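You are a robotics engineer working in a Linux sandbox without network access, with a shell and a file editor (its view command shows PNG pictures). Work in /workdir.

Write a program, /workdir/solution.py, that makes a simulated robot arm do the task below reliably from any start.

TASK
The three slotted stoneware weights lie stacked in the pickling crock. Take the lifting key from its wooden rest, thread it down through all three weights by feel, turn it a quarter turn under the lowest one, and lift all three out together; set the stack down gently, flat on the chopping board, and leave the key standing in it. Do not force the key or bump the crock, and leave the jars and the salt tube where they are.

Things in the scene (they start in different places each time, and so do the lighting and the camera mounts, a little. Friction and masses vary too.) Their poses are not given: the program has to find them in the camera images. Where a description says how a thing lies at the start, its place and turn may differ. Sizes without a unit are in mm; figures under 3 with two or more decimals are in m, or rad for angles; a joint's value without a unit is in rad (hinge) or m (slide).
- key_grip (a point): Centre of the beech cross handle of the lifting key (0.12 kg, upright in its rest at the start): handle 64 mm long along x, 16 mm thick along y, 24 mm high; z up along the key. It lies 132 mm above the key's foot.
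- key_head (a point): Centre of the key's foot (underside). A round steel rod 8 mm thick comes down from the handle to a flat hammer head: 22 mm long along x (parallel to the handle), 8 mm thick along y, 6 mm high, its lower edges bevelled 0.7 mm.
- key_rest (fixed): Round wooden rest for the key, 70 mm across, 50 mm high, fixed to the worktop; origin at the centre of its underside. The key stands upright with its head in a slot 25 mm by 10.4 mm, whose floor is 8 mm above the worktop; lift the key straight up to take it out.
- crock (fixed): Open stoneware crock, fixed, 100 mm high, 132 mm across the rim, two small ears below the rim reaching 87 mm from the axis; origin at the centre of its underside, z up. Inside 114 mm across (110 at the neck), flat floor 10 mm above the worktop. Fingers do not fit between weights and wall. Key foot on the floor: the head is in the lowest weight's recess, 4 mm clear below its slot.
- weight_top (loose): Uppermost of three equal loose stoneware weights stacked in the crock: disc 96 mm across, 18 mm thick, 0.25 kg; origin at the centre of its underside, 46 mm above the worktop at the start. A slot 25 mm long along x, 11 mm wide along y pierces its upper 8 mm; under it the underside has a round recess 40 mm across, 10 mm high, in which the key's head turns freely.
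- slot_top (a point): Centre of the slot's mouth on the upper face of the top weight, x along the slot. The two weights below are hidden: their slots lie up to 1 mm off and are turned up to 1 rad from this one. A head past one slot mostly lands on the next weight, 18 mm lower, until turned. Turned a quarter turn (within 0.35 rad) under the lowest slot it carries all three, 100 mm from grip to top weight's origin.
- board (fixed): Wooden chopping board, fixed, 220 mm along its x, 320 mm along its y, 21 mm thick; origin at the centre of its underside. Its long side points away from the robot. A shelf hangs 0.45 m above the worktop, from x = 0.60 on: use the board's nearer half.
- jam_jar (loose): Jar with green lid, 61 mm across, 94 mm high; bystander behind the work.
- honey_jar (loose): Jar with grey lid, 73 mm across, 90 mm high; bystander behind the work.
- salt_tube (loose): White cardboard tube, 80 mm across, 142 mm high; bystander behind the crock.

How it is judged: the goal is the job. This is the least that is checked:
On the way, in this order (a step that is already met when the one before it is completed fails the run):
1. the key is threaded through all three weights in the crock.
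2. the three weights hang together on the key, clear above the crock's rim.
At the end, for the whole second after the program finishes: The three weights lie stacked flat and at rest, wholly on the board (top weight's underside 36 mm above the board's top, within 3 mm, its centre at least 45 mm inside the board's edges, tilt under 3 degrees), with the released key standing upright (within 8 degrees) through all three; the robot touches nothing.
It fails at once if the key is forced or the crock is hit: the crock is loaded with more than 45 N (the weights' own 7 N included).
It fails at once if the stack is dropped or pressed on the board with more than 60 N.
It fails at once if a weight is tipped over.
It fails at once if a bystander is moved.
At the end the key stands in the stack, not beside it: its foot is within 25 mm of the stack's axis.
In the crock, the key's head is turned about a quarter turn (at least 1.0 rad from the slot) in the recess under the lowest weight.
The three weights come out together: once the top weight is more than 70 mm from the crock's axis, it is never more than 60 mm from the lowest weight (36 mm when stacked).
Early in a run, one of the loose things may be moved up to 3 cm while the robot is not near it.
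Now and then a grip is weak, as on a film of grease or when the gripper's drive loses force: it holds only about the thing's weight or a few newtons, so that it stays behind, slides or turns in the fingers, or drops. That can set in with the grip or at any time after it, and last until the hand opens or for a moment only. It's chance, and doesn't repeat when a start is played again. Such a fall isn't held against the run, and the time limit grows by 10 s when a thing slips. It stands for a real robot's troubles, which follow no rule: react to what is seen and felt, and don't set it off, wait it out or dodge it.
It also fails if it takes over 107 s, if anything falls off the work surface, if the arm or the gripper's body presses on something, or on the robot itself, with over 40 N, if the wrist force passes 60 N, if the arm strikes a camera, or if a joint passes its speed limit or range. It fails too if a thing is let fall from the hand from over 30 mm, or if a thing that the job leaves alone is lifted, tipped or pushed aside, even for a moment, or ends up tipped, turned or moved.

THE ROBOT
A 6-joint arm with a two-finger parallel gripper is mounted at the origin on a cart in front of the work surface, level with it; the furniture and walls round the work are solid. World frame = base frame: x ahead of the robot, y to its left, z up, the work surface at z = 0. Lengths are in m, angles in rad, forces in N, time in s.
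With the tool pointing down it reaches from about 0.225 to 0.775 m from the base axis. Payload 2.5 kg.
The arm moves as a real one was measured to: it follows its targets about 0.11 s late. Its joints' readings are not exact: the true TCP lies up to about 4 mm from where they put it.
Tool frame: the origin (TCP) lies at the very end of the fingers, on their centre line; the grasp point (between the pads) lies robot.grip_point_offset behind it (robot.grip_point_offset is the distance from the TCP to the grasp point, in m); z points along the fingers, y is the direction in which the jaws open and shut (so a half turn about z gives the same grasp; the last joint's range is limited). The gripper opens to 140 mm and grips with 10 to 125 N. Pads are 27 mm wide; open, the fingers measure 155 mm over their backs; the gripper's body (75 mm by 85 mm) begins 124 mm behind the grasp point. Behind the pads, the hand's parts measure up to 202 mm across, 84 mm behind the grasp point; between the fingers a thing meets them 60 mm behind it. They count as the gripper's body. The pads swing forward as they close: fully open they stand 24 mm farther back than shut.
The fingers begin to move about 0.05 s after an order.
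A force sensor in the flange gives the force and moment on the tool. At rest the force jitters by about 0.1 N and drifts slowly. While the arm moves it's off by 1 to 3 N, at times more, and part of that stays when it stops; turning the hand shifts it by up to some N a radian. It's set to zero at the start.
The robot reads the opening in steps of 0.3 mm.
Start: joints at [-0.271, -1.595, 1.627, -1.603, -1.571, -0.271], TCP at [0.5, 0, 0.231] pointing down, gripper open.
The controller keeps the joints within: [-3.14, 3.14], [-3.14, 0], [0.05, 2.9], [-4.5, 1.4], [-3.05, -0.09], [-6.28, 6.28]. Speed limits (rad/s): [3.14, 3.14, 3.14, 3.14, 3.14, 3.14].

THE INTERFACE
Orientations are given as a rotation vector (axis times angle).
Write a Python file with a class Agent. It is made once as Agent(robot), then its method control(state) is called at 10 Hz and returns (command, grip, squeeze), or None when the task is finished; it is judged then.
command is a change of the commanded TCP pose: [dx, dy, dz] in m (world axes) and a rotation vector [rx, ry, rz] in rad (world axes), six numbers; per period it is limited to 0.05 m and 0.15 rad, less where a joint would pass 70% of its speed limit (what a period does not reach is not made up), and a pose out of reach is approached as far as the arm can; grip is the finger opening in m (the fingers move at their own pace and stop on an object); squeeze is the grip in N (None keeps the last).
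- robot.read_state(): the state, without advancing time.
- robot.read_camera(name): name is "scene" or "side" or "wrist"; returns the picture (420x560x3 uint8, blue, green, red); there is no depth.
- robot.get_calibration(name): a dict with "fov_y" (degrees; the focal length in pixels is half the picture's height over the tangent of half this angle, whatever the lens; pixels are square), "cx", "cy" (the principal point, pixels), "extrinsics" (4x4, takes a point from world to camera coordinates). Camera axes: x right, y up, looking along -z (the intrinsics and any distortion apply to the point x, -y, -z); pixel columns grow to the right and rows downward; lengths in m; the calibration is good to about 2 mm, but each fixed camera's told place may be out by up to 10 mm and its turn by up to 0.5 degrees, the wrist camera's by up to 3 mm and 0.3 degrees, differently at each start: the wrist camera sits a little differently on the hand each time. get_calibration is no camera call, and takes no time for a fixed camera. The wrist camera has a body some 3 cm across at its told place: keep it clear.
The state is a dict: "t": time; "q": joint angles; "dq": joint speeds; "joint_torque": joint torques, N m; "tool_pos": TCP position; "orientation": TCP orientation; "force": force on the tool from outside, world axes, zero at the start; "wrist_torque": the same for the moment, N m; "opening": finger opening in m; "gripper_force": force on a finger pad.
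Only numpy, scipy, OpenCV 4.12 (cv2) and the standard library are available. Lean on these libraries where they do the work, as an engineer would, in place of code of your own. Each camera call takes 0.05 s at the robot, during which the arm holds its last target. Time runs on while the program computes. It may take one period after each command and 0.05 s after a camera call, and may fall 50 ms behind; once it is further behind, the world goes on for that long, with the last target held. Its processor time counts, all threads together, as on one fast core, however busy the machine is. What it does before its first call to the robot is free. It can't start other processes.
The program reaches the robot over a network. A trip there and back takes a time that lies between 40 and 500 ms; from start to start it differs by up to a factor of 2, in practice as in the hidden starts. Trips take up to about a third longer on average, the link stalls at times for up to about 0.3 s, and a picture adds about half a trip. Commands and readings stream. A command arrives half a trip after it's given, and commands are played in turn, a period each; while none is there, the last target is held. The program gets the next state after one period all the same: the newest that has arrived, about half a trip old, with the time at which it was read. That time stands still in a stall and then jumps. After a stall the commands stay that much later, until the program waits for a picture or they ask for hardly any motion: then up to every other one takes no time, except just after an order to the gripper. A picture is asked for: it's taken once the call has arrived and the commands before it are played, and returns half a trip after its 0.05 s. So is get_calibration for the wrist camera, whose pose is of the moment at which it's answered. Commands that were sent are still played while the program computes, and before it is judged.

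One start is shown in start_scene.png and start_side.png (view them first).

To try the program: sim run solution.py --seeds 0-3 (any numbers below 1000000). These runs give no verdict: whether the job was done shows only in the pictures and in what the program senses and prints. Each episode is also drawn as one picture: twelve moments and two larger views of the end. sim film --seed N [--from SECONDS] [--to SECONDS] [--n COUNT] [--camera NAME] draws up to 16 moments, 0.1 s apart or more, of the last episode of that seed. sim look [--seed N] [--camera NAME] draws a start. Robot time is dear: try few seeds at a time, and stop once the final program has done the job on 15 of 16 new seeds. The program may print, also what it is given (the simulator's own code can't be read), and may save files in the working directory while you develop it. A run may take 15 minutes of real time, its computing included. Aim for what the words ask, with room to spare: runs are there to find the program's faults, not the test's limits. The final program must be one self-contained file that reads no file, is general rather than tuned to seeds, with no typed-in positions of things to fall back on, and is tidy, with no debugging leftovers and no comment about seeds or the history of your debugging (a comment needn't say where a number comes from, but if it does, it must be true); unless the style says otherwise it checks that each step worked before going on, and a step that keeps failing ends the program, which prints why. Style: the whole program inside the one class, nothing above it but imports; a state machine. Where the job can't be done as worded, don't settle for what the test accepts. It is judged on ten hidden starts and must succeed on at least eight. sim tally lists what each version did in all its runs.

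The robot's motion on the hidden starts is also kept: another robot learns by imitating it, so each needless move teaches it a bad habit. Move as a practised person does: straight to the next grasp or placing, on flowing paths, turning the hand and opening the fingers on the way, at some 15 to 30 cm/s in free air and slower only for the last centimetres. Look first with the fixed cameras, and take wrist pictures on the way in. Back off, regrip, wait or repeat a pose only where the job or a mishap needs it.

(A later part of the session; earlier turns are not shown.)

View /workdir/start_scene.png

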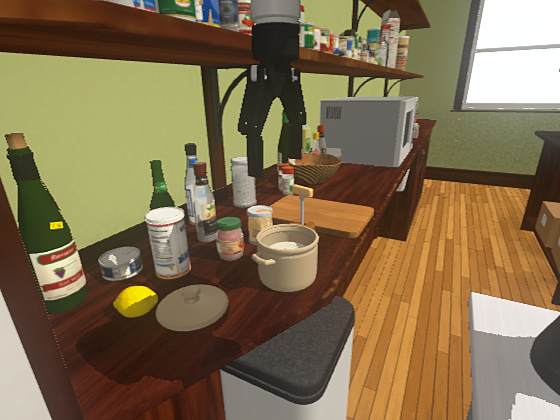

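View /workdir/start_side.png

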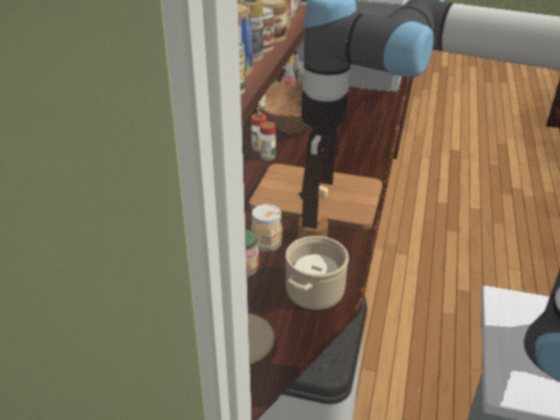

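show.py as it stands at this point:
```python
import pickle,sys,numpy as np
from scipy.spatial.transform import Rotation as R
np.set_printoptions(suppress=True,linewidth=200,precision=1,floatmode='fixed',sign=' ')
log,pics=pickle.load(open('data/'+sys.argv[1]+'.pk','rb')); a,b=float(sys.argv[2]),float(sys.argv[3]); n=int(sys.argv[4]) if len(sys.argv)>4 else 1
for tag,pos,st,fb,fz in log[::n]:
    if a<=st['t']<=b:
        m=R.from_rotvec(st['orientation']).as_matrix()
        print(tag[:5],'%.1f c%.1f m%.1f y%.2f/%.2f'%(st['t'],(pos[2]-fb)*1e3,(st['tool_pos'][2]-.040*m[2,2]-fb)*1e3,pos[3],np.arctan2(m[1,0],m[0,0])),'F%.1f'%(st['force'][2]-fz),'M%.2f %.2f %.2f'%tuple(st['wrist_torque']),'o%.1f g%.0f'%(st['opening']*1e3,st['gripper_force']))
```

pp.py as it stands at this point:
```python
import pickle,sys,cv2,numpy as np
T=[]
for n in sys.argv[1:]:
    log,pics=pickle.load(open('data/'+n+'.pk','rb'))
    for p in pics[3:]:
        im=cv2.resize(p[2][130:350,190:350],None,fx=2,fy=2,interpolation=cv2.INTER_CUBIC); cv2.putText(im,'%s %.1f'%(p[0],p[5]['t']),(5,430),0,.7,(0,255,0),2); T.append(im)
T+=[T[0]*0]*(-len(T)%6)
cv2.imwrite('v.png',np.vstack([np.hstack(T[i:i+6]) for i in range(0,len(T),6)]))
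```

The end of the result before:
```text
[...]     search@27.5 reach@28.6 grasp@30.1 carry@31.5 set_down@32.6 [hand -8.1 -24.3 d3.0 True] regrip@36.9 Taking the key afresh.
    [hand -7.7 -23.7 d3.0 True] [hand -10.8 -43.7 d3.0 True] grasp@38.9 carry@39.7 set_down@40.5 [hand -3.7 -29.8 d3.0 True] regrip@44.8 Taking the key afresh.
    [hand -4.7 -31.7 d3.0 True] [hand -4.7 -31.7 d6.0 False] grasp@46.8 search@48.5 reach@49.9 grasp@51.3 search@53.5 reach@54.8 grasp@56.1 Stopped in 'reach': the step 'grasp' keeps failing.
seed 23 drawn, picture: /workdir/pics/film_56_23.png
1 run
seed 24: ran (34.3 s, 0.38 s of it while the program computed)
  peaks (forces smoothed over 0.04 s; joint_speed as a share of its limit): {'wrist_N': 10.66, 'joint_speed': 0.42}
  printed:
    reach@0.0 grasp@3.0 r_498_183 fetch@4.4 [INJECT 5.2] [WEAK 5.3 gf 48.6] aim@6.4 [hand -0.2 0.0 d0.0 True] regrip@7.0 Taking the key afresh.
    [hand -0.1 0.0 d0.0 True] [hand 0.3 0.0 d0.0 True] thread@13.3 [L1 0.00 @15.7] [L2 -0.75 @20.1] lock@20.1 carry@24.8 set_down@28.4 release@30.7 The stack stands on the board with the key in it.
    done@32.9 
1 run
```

```bash
cd /workdir; python3 show.py r_538_167 5.5 6.5; python3 show.py r_538_167 7.8 12.6;  python3 show.py r_538_167 26 34; python3 show.py r_538_167 0 50 | grep -E 'F(1[5-9]|[23][0-9])\.'; python3 show.py r_553_150 31 38 2;  python3 pp.py r_553_150 r_538_167
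```

View /workdir/v.png

```text
fetch 5.5 c116.0 m106.8 y-0.49/-0.62 F-0.5 M-0.01 -0.02 0.02 o14.9 g49
fetch 5.6 c116.0 m113.8 y-0.41/-0.61 F-0.0 M-0.03 -0.04 0.04 o14.9 g49
fetch 5.7 c116.0 m115.5 y-0.31/-0.57 F-1.3 M-0.04 -0.04 0.02 o14.9 g49
fetch 5.8 c116.0 m115.8 y-0.19/-0.52 F-1.6 M-0.04 -0.04 0.02 o14.9 g49
fetch 5.9 c116.0 m115.8 y-0.06/-0.45 F-1.1 M-0.05 -0.04 0.03 o14.9 g49
fetch 6.0 c116.0 m115.9 y0.07/-0.36 F-1.4 M-0.04 -0.02 0.02 o15.3 g35
fetch 6.1 c116.0 m115.9 y0.21/-0.26 F-1.7 M-0.01 0.07 0.03 o14.9 g55
fetch 6.2 c116.0 m115.9 y0.34/-0.13 F0.7 M-0.04 0.01 0.00 o14.6 g55
fetch 6.3 c116.0 m115.9 y0.46/0.00 F-0.4 M-0.00 0.00 -0.00 o14.6 g55
fetch 6.4 c116.0 m115.9 y0.56/0.14 F-0.4 M-0.01 0.02 -0.01 o14.6 g55
threa 8.1 c73.0 m77.9 y0.80/0.80 F0.0 M-0.02 0.03 -0.06 o14.6 g55
threa 8.2 c69.1 m77.9 y0.80/0.80 F0.0 M-0.02 0.01 -0.06 o14.6 g55
threa 8.3 c68.1 m77.1 y0.80/0.80 F0.6 M-0.00 0.02 -0.07 o14.6 g55
threa 8.4 c68.1 m74.5 y0.80/0.80 F-0.2 M-0.02 0.04 -0.06 o14.6 g55
threa 8.5 c68.1 m71.3 y0.80/0.80 F-0.9 M-0.02 0.02 -0.06 o14.6 g55
threa 8.6 c66.2 m68.7 y0.80/0.80 F-0.1 M-0.03 0.03 -0.07 o14.6 g55
threa 8.7 c66.1 m68.1 y0.80/0.80 F0.1 M-0.02 0.03 -0.07 o14.6 g55
threa 8.8 c66.1 m68.0 y0.80/0.80 F0.6 M-0.02 0.02 -0.06 o14.6 g55
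threa 8.9 c66.0 m67.0 y0.80/0.80 F0.4 M-0.02 0.02 -0.08 o14.6 g55
threa 9.0 c65.2 m66.2 y0.80/0.80 F-0.0 M-0.03 0.02 -0.08 o14.6 g55
threa 9.1 c65.0 m66.0 y0.80/0.80 F0.3 M-0.05 0.02 -0.08 o14.6 g55
threa 9.2 c64.9 m65.9 y0.80/0.80 F0.5 M-0.03 0.03 -0.07 o14.6 g55
threa 9.3 c64.5 m65.5 y0.80/0.80 F0.4 M-0.04 0.03 -0.06 o14.6 g55
threa 9.4 c64.0 m65.0 y0.80/0.80 F0.6 M-0.03 0.02 -0.07 o14.6 g55
threa 9.5 c63.9 m64.9 y0.80/0.80 F1.0 M-0.04 0.01 -0.06 o14.6 g55
threa 9.6 c63.6 m64.6 y0.80/0.80 F0.8 M-0.04 0.02 -0.07 o14.6 g55
threa 9.7 c63.1 m64.1 y0.80/0.80 F0.8 M-0.04 0.01 -0.06 o14.6 g55
threa 9.8 c62.9 m63.9 y0.80/0.80 F0.5 M-0.04 0.02 -0.06 o14.6 g55
threa 9.9 c62.6 m63.6 y0.80/0.80 F0.6 M-0.05 0.01 -0.06 o14.6 g55
threa 10.0 c62.3 m63.3 y0.80/0.80 F0.6 M-0.03 0.02 -0.07 o14.6 g55
threa 10.1 c61.9 m62.9 y0.80/0.80 F0.6 M-0.03 0.01 -0.07 o14.6 g55
threa 10.2 c61.7 m62.7 y0.80/0.80 F0.7 M-0.04 0.01 -0.07 o14.6 g55
threa 10.3 c61.4 m62.4 y0.80/0.80 F0.4 M-0.03 0.01 -0.07 o14.6 g55
threa 10.4 c61.0 m62.0 y0.80/0.80 F0.5 M-0.03 0.02 -0.07 o14.6 g55
threa 10.5 c60.7 m61.7 y0.80/0.80 F0.1 M-0.02 0.03 -0.06 o14.6 g55
threa 10.6 c60.4 m61.4 y0.80/0.80 F0.0 M-0.03 0.02 -0.06 o14.6 g55
threa 10.7 c60.1 m61.1 y0.80/0.80 F0.3 M-0.03 0.01 -0.07 o14.6 g55
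threa 10.8 c59.8 m60.8 y0.80/0.80 F0.5 M-0.02 0.02 -0.08 o14.6 g55
threa 10.9 c59.5 m60.5 y0.80/0.80 F0.5 M-0.03 0.03 -0.06 o14.6 g55
threa 11.0 c59.2 m60.2 y0.80/0.80 F0.2 M-0.03 0.03 -0.08 o14.6 g55
threa 11.1 c57.4 m59.9 y0.80/0.80 F0.0 M-0.03 0.04 -0.08 o14.6 g55
threa 11.2 c57.0 m59.5 y0.80/0.80 F0.5 M-0.04 0.03 -0.07 o14.6 g55
threa 11.3 c56.7 m59.2 y0.80/0.80 F0.6 M-0.03 0.03 -0.08 o14.6 g55
threa 11.4 c55.6 m58.1 y0.80/0.80 F-0.1 M-0.03 0.04 -0.08 o14.6 g55
threa 11.5 c54.7 m57.2 y0.80/0.80 F0.1 M-0.02 0.03 -0.08 o14.6 g55
threa 11.6 c54.3 m56.8 y0.80/0.80 F-0.0 M-0.03 0.02 -0.06 o14.6 g55
threa 11.7 c53.5 m56.0 y0.80/0.80 F0.3 M-0.03 0.02 -0.06 o14.6 g55
threa 11.8 c52.6 m55.1 y0.80/0.80 F-0.2 M-0.03 0.03 -0.07 o14.6 g55
threa 11.9 c51.9 m54.4 y0.80/0.80 F-0.2 M-0.03 0.03 -0.08 o14.6 g55
threa 12.0 c51.3 m53.8 y0.80/0.80 F0.0 M-0.02 0.02 -0.07 o14.6 g55
threa 12.1 c50.5 m53.0 y0.80/0.80 F-0.3 M-0.04 0.02 -0.07 o14.6 g55
threa 12.2 c49.8 m52.3 y0.80/0.80 F-0.2 M-0.02 0.02 -0.08 o14.6 g55
threa 12.3 c49.0 m51.5 y0.80/0.80 F-0.2 M-0.02 0.01 -0.08 o14.6 g55
threa 12.4 c49.0 m50.9 y0.85/0.80 F4.2 M0.05 0.21 -0.07 o14.9 g55
threa 12.5 c50.0 m50.6 y0.90/0.80 F12.7 M0.35 0.99 -0.09 o14.9 g56
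threa 26.1 c31.7 m32.3 y0.60/0.78 F5.5 M-0.22 -0.30 -0.07 o14.9 g50
threa 26.2 c31.7 m32.3 y0.55/0.74 F5.3 M-0.26 -0.34 -0.05 o14.9 g50
threa 26.3 c31.6 m32.2 y0.50/0.69 F4.8 M-0.22 -0.29 -0.04 o14.9 g50
threa 26.4 c29.6 m32.1 y0.56/0.64 F3.5 M-0.19 -0.22 -0.04 o14.9 g49
threa 26.5 c29.3 m31.8 y0.56/0.59 F-0.8 M0.04 0.02 -0.04 o14.9 g49
threa 26.6 c29.1 m31.6 y0.56/0.54 F-0.4 M0.00 -0.05 -0.05 o14.9 g49
threa 26.7 c29.0 m30.6 y0.56/0.54 F0.0 M0.07 -0.19 -0.04 o14.9 g49
threa 26.8 c28.6 m29.6 y0.56/0.55 F-0.1 M0.14 -0.26 -0.05 o14.9 g49
threa 26.9 c28.2 m29.2 y0.56/0.56 F-0.1 M0.17 -0.25 -0.04 o14.9 g49
threa 27.0 c28.0 m29.0 y0.56/0.56 F-0.0 M0.17 -0.23 -0.06 o14.9 g49
threa 27.1 c27.7 m28.7 y0.56/0.56 F-0.0 M0.19 -0.23 -0.05 o14.9 g49
threa 27.2 c27.4 m28.4 y0.56/0.56 F-0.3 M0.19 -0.25 -0.06 o14.9 g49
threa 27.3 c27.1 m28.1 y0.56/0.56 F0.1 M0.20 -0.24 -0.06 o14.9 g49
threa 27.4 c26.9 m27.9 y0.56/0.56 F0.1 M0.19 -0.25 -0.05 o14.9 g49
threa 27.5 c26.6 m27.6 y0.56/0.56 F0.0 M0.21 -0.23 -0.05 o14.9 g49
threa 27.6 c26.3 m27.3 y0.56/0.56 F-0.0 M0.21 -0.25 -0.06 o14.9 g49
threa 27.7 c26.0 m27.0 y0.56/0.56 F-0.4 M0.22 -0.24 -0.06 o14.9 g49
threa 27.8 c25.8 m26.8 y0.56/0.56 F-0.1 M0.23 -0.24 -0.05 o14.9 g49
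threa 27.9 c25.4 m26.4 y0.56/0.56 F-0.1 M0.23 -0.25 -0.05 o14.9 g49
threa 28.0 c25.2 m26.2 y0.56/0.56 F-0.1 M0.23 -0.25 -0.06 o14.9 g49
threa 28.1 c24.9 m25.9 y0.56/0.56 F-0.0 M0.22 -0.25 -0.07 o14.9 g49
threa 28.2 c24.6 m25.6 y0.56/0.56 F0.1 M0.23 -0.25 -0.05 o14.9 g49
threa 28.3 c24.3 m25.3 y0.56/0.56 F0.1 M0.22 -0.25 -0.05 o14.9 g49
threa 28.4 c24.0 m25.0 y0.56/0.56 F0.6 M0.22 -0.25 -0.03 o14.9 g49
lock 28.5 c22.2 m24.7 y0.56/0.56 F0.0 M0.22 -0.25 -0.03 o14.9 g49
lock 28.6 c21.9 m24.4 y0.56/0.56 F0.3 M0.23 -0.25 -0.04 o14.9 g49
lock 28.7 c21.7 m24.2 y0.56/0.56 F0.2 M0.24 -0.23 -0.04 o14.9 g49
lock 28.8 c20.7 m23.2 y0.56/0.56 F0.7 M0.21 -0.22 -0.05 o14.9 g49
lock 28.9 c19.7 m22.2 y0.56/0.56 F-0.1 M0.17 -0.26 -0.05 o14.9 g49
lock 29.0 c19.3 m21.8 y0.56/0.56 F0.3 M0.18 -0.23 -0.06 o14.9 g49
lock 29.1 c18.7 m21.2 y0.56/0.56 F0.4 M0.18 -0.19 -0.04 o14.9 g49
lock 29.2 c17.7 m20.2 y0.56/0.56 F-0.3 M0.14 -0.18 -0.04 o14.9 g49
lock 29.3 c17.0 m19.5 y0.56/0.56 F-0.5 M0.11 -0.14 -0.04 o14.9 g49
lock 29.4 c16.4 m18.9 y0.56/0.56 F-0.0 M-0.03 0.02 -0.05 o14.9 g49
lock 29.5 c15.7 m18.2 y0.56/0.56 F-0.8 M-0.02 0.02 -0.05 o14.9 g49
lock 29.6 c14.9 m17.4 y0.56/0.56 F-0.4 M-0.01 0.01 -0.05 o14.9 g49
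lock 29.7 c14.2 m16.7 y0.56/0.56 F-0.5 M-0.01 0.02 -0.04 o14.9 g49
lock 29.8 c13.5 m16.0 y0.56/0.56 F0.4 M-0.04 0.01 -0.04 o14.9 g49
lock 29.9 c12.8 m15.3 y0.56/0.56 F0.0 M-0.03 0.02 -0.05 o14.9 g49
stead 30.0 c14.8 m14.8 y0.56/0.56 F7.9 M0.13 0.47 -0.04 o14.9 g50
stead 30.1 c14.8 m14.6 y0.56/0.56 F15.8 M0.34 1.06 -0.06 o14.9 g51
lock 30.2 c12.3 m14.5 y0.56/0.56 F23.7 M0.56 1.65 -0.06 o14.9 g52
lock 30.7 c12.3 m14.8 y0.56/0.56 F1.6 M-0.06 -0.14 -0.06 o14.9 g49
lock 30.8 c10.3 m10.0 y0.56/0.56 F5.7 M0.04 0.13 -0.05 o14.9 g50
lock 30.9 c11.0 m9.6 y0.56/0.56 F29.6 M0.78 2.13 -0.05 o14.9 g52
lock 31.0 c11.3 m9.6 y0.55/0.56 F29.7 M0.80 2.38 -0.06 o14.9 g52
lock 31.1 c11.3 m10.0 y0.53/0.56 F1.1 M-0.07 -0.15 -0.06 o14.9 g49
lock 31.2 c11.3 m10.4 y0.49/0.56 F-1.5 M0.01 0.04 -0.06 o14.9 g49
lock 31.3 c11.3 m11.1 y0.43/0.55 F-0.8 M-0.01 0.04 -0.06 o14.9 g49
lock 31.4 c11.3 m11.2 y0.35/0.54 F-0.5 M-0.01 0.03 -0.04 o14.9 g49
lock 31.5 c11.3 m11.2 y0.26/0.51 F-0.8 M-0.02 0.02 -0.03 o14.9 g49
lock 31.6 c11.3 m11.2 y0.15/0.46 F-0.6 M-0.01 0.02 -0.01 o14.9 g49
lock 31.7 c11.3 m11.2 y0.03/0.40 F-0.8 M-0.01 0.02 -0.02 o14.9 g49
lock 31.8 c11.3 m11.2 y-0.10/0.31 F-1.6 M0.00 0.01 -0.02 o14.9 g49
lock 31.9 c11.3 m11.2 y-0.23/0.21 F-0.6 M-0.03 0.02 -0.02 o14.9 g49
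lock 32.0 c11.3 m11.2 y-0.37/0.09 F-1.5 M0.01 0.01 -0.01 o14.9 g49
lock 32.1 c11.3 m11.2 y-0.50/-0.03 F-1.7 M0.01 0.00 -0.01 o14.9 g49
lock 32.2 c11.3 m11.2 y-0.62/-0.17 F-0.2 M-0.01 0.00 0.01 o14.9 g49
lock 32.3 c11.3 m11.2 y-0.73/-0.30 F-1.3 M0.02 -0.01 0.01 o14.9 g49
lock 32.4 c11.3 m11.2 y-0.82/-0.43 F-0.5 M-0.01 -0.01 0.02 o14.9 g49
lock 32.5 c11.3 m11.2 y-0.89/-0.54 F-0.2 M0.00 -0.02 0.02 o14.9 g49
lock 32.6 c11.3 m11.2 y-0.95/-0.64 F-0.7 M-0.00 -0.02 0.03 o14.9 g49
lock 32.7 c11.3 m11.2 y-0.98/-0.75 F-0.9 M-0.01 -0.03 0.04 o14.9 g49
lock 32.8 c11.3 m11.2 y-1.01/-0.85 F-1.2 M-0.00 -0.03 0.03 o14.9 g49
lock 32.9 c11.3 m11.2 y-1.01/-0.91 F-0.7 M-0.02 -0.02 0.03 o14.9 g49
lock 33.0 c11.3 m11.2 y-1.01/-0.96 F-2.1 M-0.03 -0.05 0.03 o14.9 g49
carry 33.1 c12.0 m11.2 y-1.01/-0.99 F0.0 M-0.06 -0.06 0.02 o14.9 g49
carry 33.2 c14.2 m11.2 y-1.01/-1.01 F-0.1 M-0.07 -0.04 0.02 o14.9 g49
carry 33.3 c16.4 m11.2 y-1.01/-1.01 F0.0 M-0.08 -0.05 0.02 o14.9 g49
carry 33.4 c19.9 m11.6 y-1.01/-1.01 F-0.0 M-0.08 -0.06 0.03 o14.9 g49
carry 33.5 c27.5 m12.9 y-1.01/-1.01 F-0.3 M-0.09 -0.07 0.03 o14.9 g49
carry 33.6 c39.3 m14.8 y-1.01/-1.01 F-8.4 M0.01 0.02 0.05 o14.9 g49
carry 33.7 c54.4 m17.0 y-1.01/-1.01 F-8.0 M-0.03 -0.04 0.05 o14.9 g49
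carry 33.8 c71.2 m22.6 y-1.01/-1.01 F-7.6 M0.01 -0.06 0.05 o14.9 g49
carry 33.9 c87.7 m31.9 y-1.01/-1.01 F-8.5 M-0.00 -0.05 0.04 o14.9 g49
carry 34.0 c102.1 m44.9 y-1.01/-1.01 F-9.0 M-0.01 -0.06 0.05 o14.9 g49
threa 12.6 c49.8 m50.4 y0.95/0.80 F19.5 M0.58 1.57 -0.09 o14.9 g57
stead 12.7 c49.8 m50.4 y0.95/0.83 F18.2 M0.22 0.74 -0.11 o14.9 g57
threa 15.8 c49.5 m50.1 y0.85/0.95 F23.5 M0.58 1.41 -0.06 o14.9 g52
threa 15.9 c49.3 m49.9 y0.80/0.95 F26.3 M0.73 1.78 -0.06 o14.9 g52
threa 16.0 c49.4 m50.0 y0.75/0.92 F23.3 M0.23 0.74 -0.04 o14.9 g52
threa 24.6 c31.7 m32.3 y1.35/1.45 F20.7 M0.50 1.61 -0.11 o14.9 g51
threa 24.7 c31.6 m32.2 y1.30/1.45 F27.5 M0.70 2.26 -0.11 o14.9 g52
threa 24.8 c31.5 m32.1 y1.25/1.43 F25.1 M0.39 1.10 -0.08 o14.9 g52
stead 30.1 c14.8 m14.6 y0.56/0.56 F15.8 M0.34 1.06 -0.06 o14.9 g51
lock 30.2 c12.3 m14.5 y0.56/0.56 F23.7 M0.56 1.65 -0.06 o14.9 g52
lock 30.9 c11.0 m9.6 y0.56/0.56 F29.6 M0.78 2.13 -0.05 o14.9 g52
lock 31.0 c11.3 m9.6 y0.55/0.56 F29.7 M0.80 2.38 -0.06 o14.9 g52
grasp 31.0 c20.6 m37.0 y0.14/0.14 F0.7 M0.01 -0.01 0.01 o45.1 g0
grasp 31.2 c21.0 m22.3 y0.14/0.14 F0.2 M-0.01 -0.01 0.01 o45.1 g0
grasp 31.4 c21.0 m21.0 y0.14/0.14 F0.4 M0.30 -0.01 0.01 o28.8 g0
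carry 31.6 c24.5 m21.3 y0.14/0.14 F-0.2 M0.99 0.02 0.01 o23.1 g48
carry 31.8 c35.7 m21.4 y0.14/0.14 F-0.9 M0.98 0.03 -0.00 o23.1 g47
carry 32.0 c62.6 m24.6 y0.14/0.14 F-8.6 M0.01 -0.18 -0.01 o22.7 g46
carry 32.2 c71.0 m39.8 y0.14/0.14 F-13.5 M-0.59 -0.33 0.02 o22.4 g48
carry 32.4 c71.0 m63.5 y0.14/0.14 F-12.5 M-0.64 -0.37 0.01 o22.4 g48
set_d 32.6 c71.0 m70.1 y0.14/0.14 F-12.3 M-0.18 0.00 0.03 o22.4 g49
set_d 32.8 c45.6 m46.1 y0.14/0.14 F-12.5 M-0.23 -0.13 0.01 o22.4 g49
set_d 33.5 c34.9 m45.9 y0.14/0.14 F-12.4 M-0.39 -0.14 0.01 o22.4 g49
set_d 33.7 c32.0 m43.2 y0.14/0.14 F-12.0 M-0.41 -0.05 0.03 o22.4 g49
set_d 33.9 c30.6 m33.7 y0.14/0.14 F-13.0 M-0.36 -0.26 0.00 o22.4 g49
set_d 34.1 c29.2 m30.9 y0.14/0.14 F-11.9 M-0.39 -0.14 0.01 o22.4 g49
set_d 34.3 c27.8 m29.5 y0.14/0.14 F-12.3 M-0.39 -0.15 0.01 o22.4 g49
set_d 34.5 c26.4 m28.3 y0.14/0.14 F-12.2 M-0.39 -0.16 0.01 o22.4 g49
set_d 34.7 c25.0 m27.0 y0.14/0.14 F-9.7 M-0.01 -0.10 0.02 o22.4 g50
set_d 34.9 c23.6 m25.6 y0.14/0.14 F-9.4 M-0.00 -0.06 0.03 o22.4 g50
set_d 35.1 c22.2 m24.3 y0.14/0.14 F-8.8 M0.00 -0.07 0.03 o22.4 g50
set_d 35.3 c20.8 m22.9 y0.14/0.14 F-9.2 M0.01 -0.05 0.02 o22.4 g50
set_d 35.5 c19.4 m21.4 y0.14/0.14 F-9.9 M-0.02 -0.06 0.03 o22.4 g50
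set_d 35.7 c18.7 m20.1 y0.14/0.14 F-10.0 M-0.04 -0.06 0.03 o22.4 g50
set_d 35.9 c17.7 m18.7 y0.14/0.14 F0.0 M-0.03 -0.05 0.02 o22.4 g50
set_d 36.1 c17.1 m18.1 y0.14/0.14 F-0.3 M-0.03 -0.05 0.02 o22.4 g50
set_d 36.3 c16.2 m17.2 y0.14/0.14 F0.1 M-0.00 -0.04 0.03 o22.4 g50
set_d 36.5 c15.5 m16.5 y0.14/0.14 F0.5 M-0.01 -0.05 0.03 o22.4 g50
set_d 36.7 c14.6 m15.6 y0.14/0.14 F0.2 M-0.00 -0.05 0.01 o22.4 g50
regri 36.9 c14.1 m14.9 y0.14/0.14 F0.3 M-0.00 -0.04 0.02 o22.4 g50
regri 37.1 c14.7 m14.5 y0.14/0.14 F0.6 M-0.00 -0.04 0.02 o22.4 g50
regri 37.8 c14.7 m14.2 y0.14/0.14 F0.7 M0.01 -0.03 0.01 o22.4 g50
regri 38.0 c14.7 m14.2 y0.14/0.14 F0.5 M-0.00 -0.02 0.01 o22.4 g50
```

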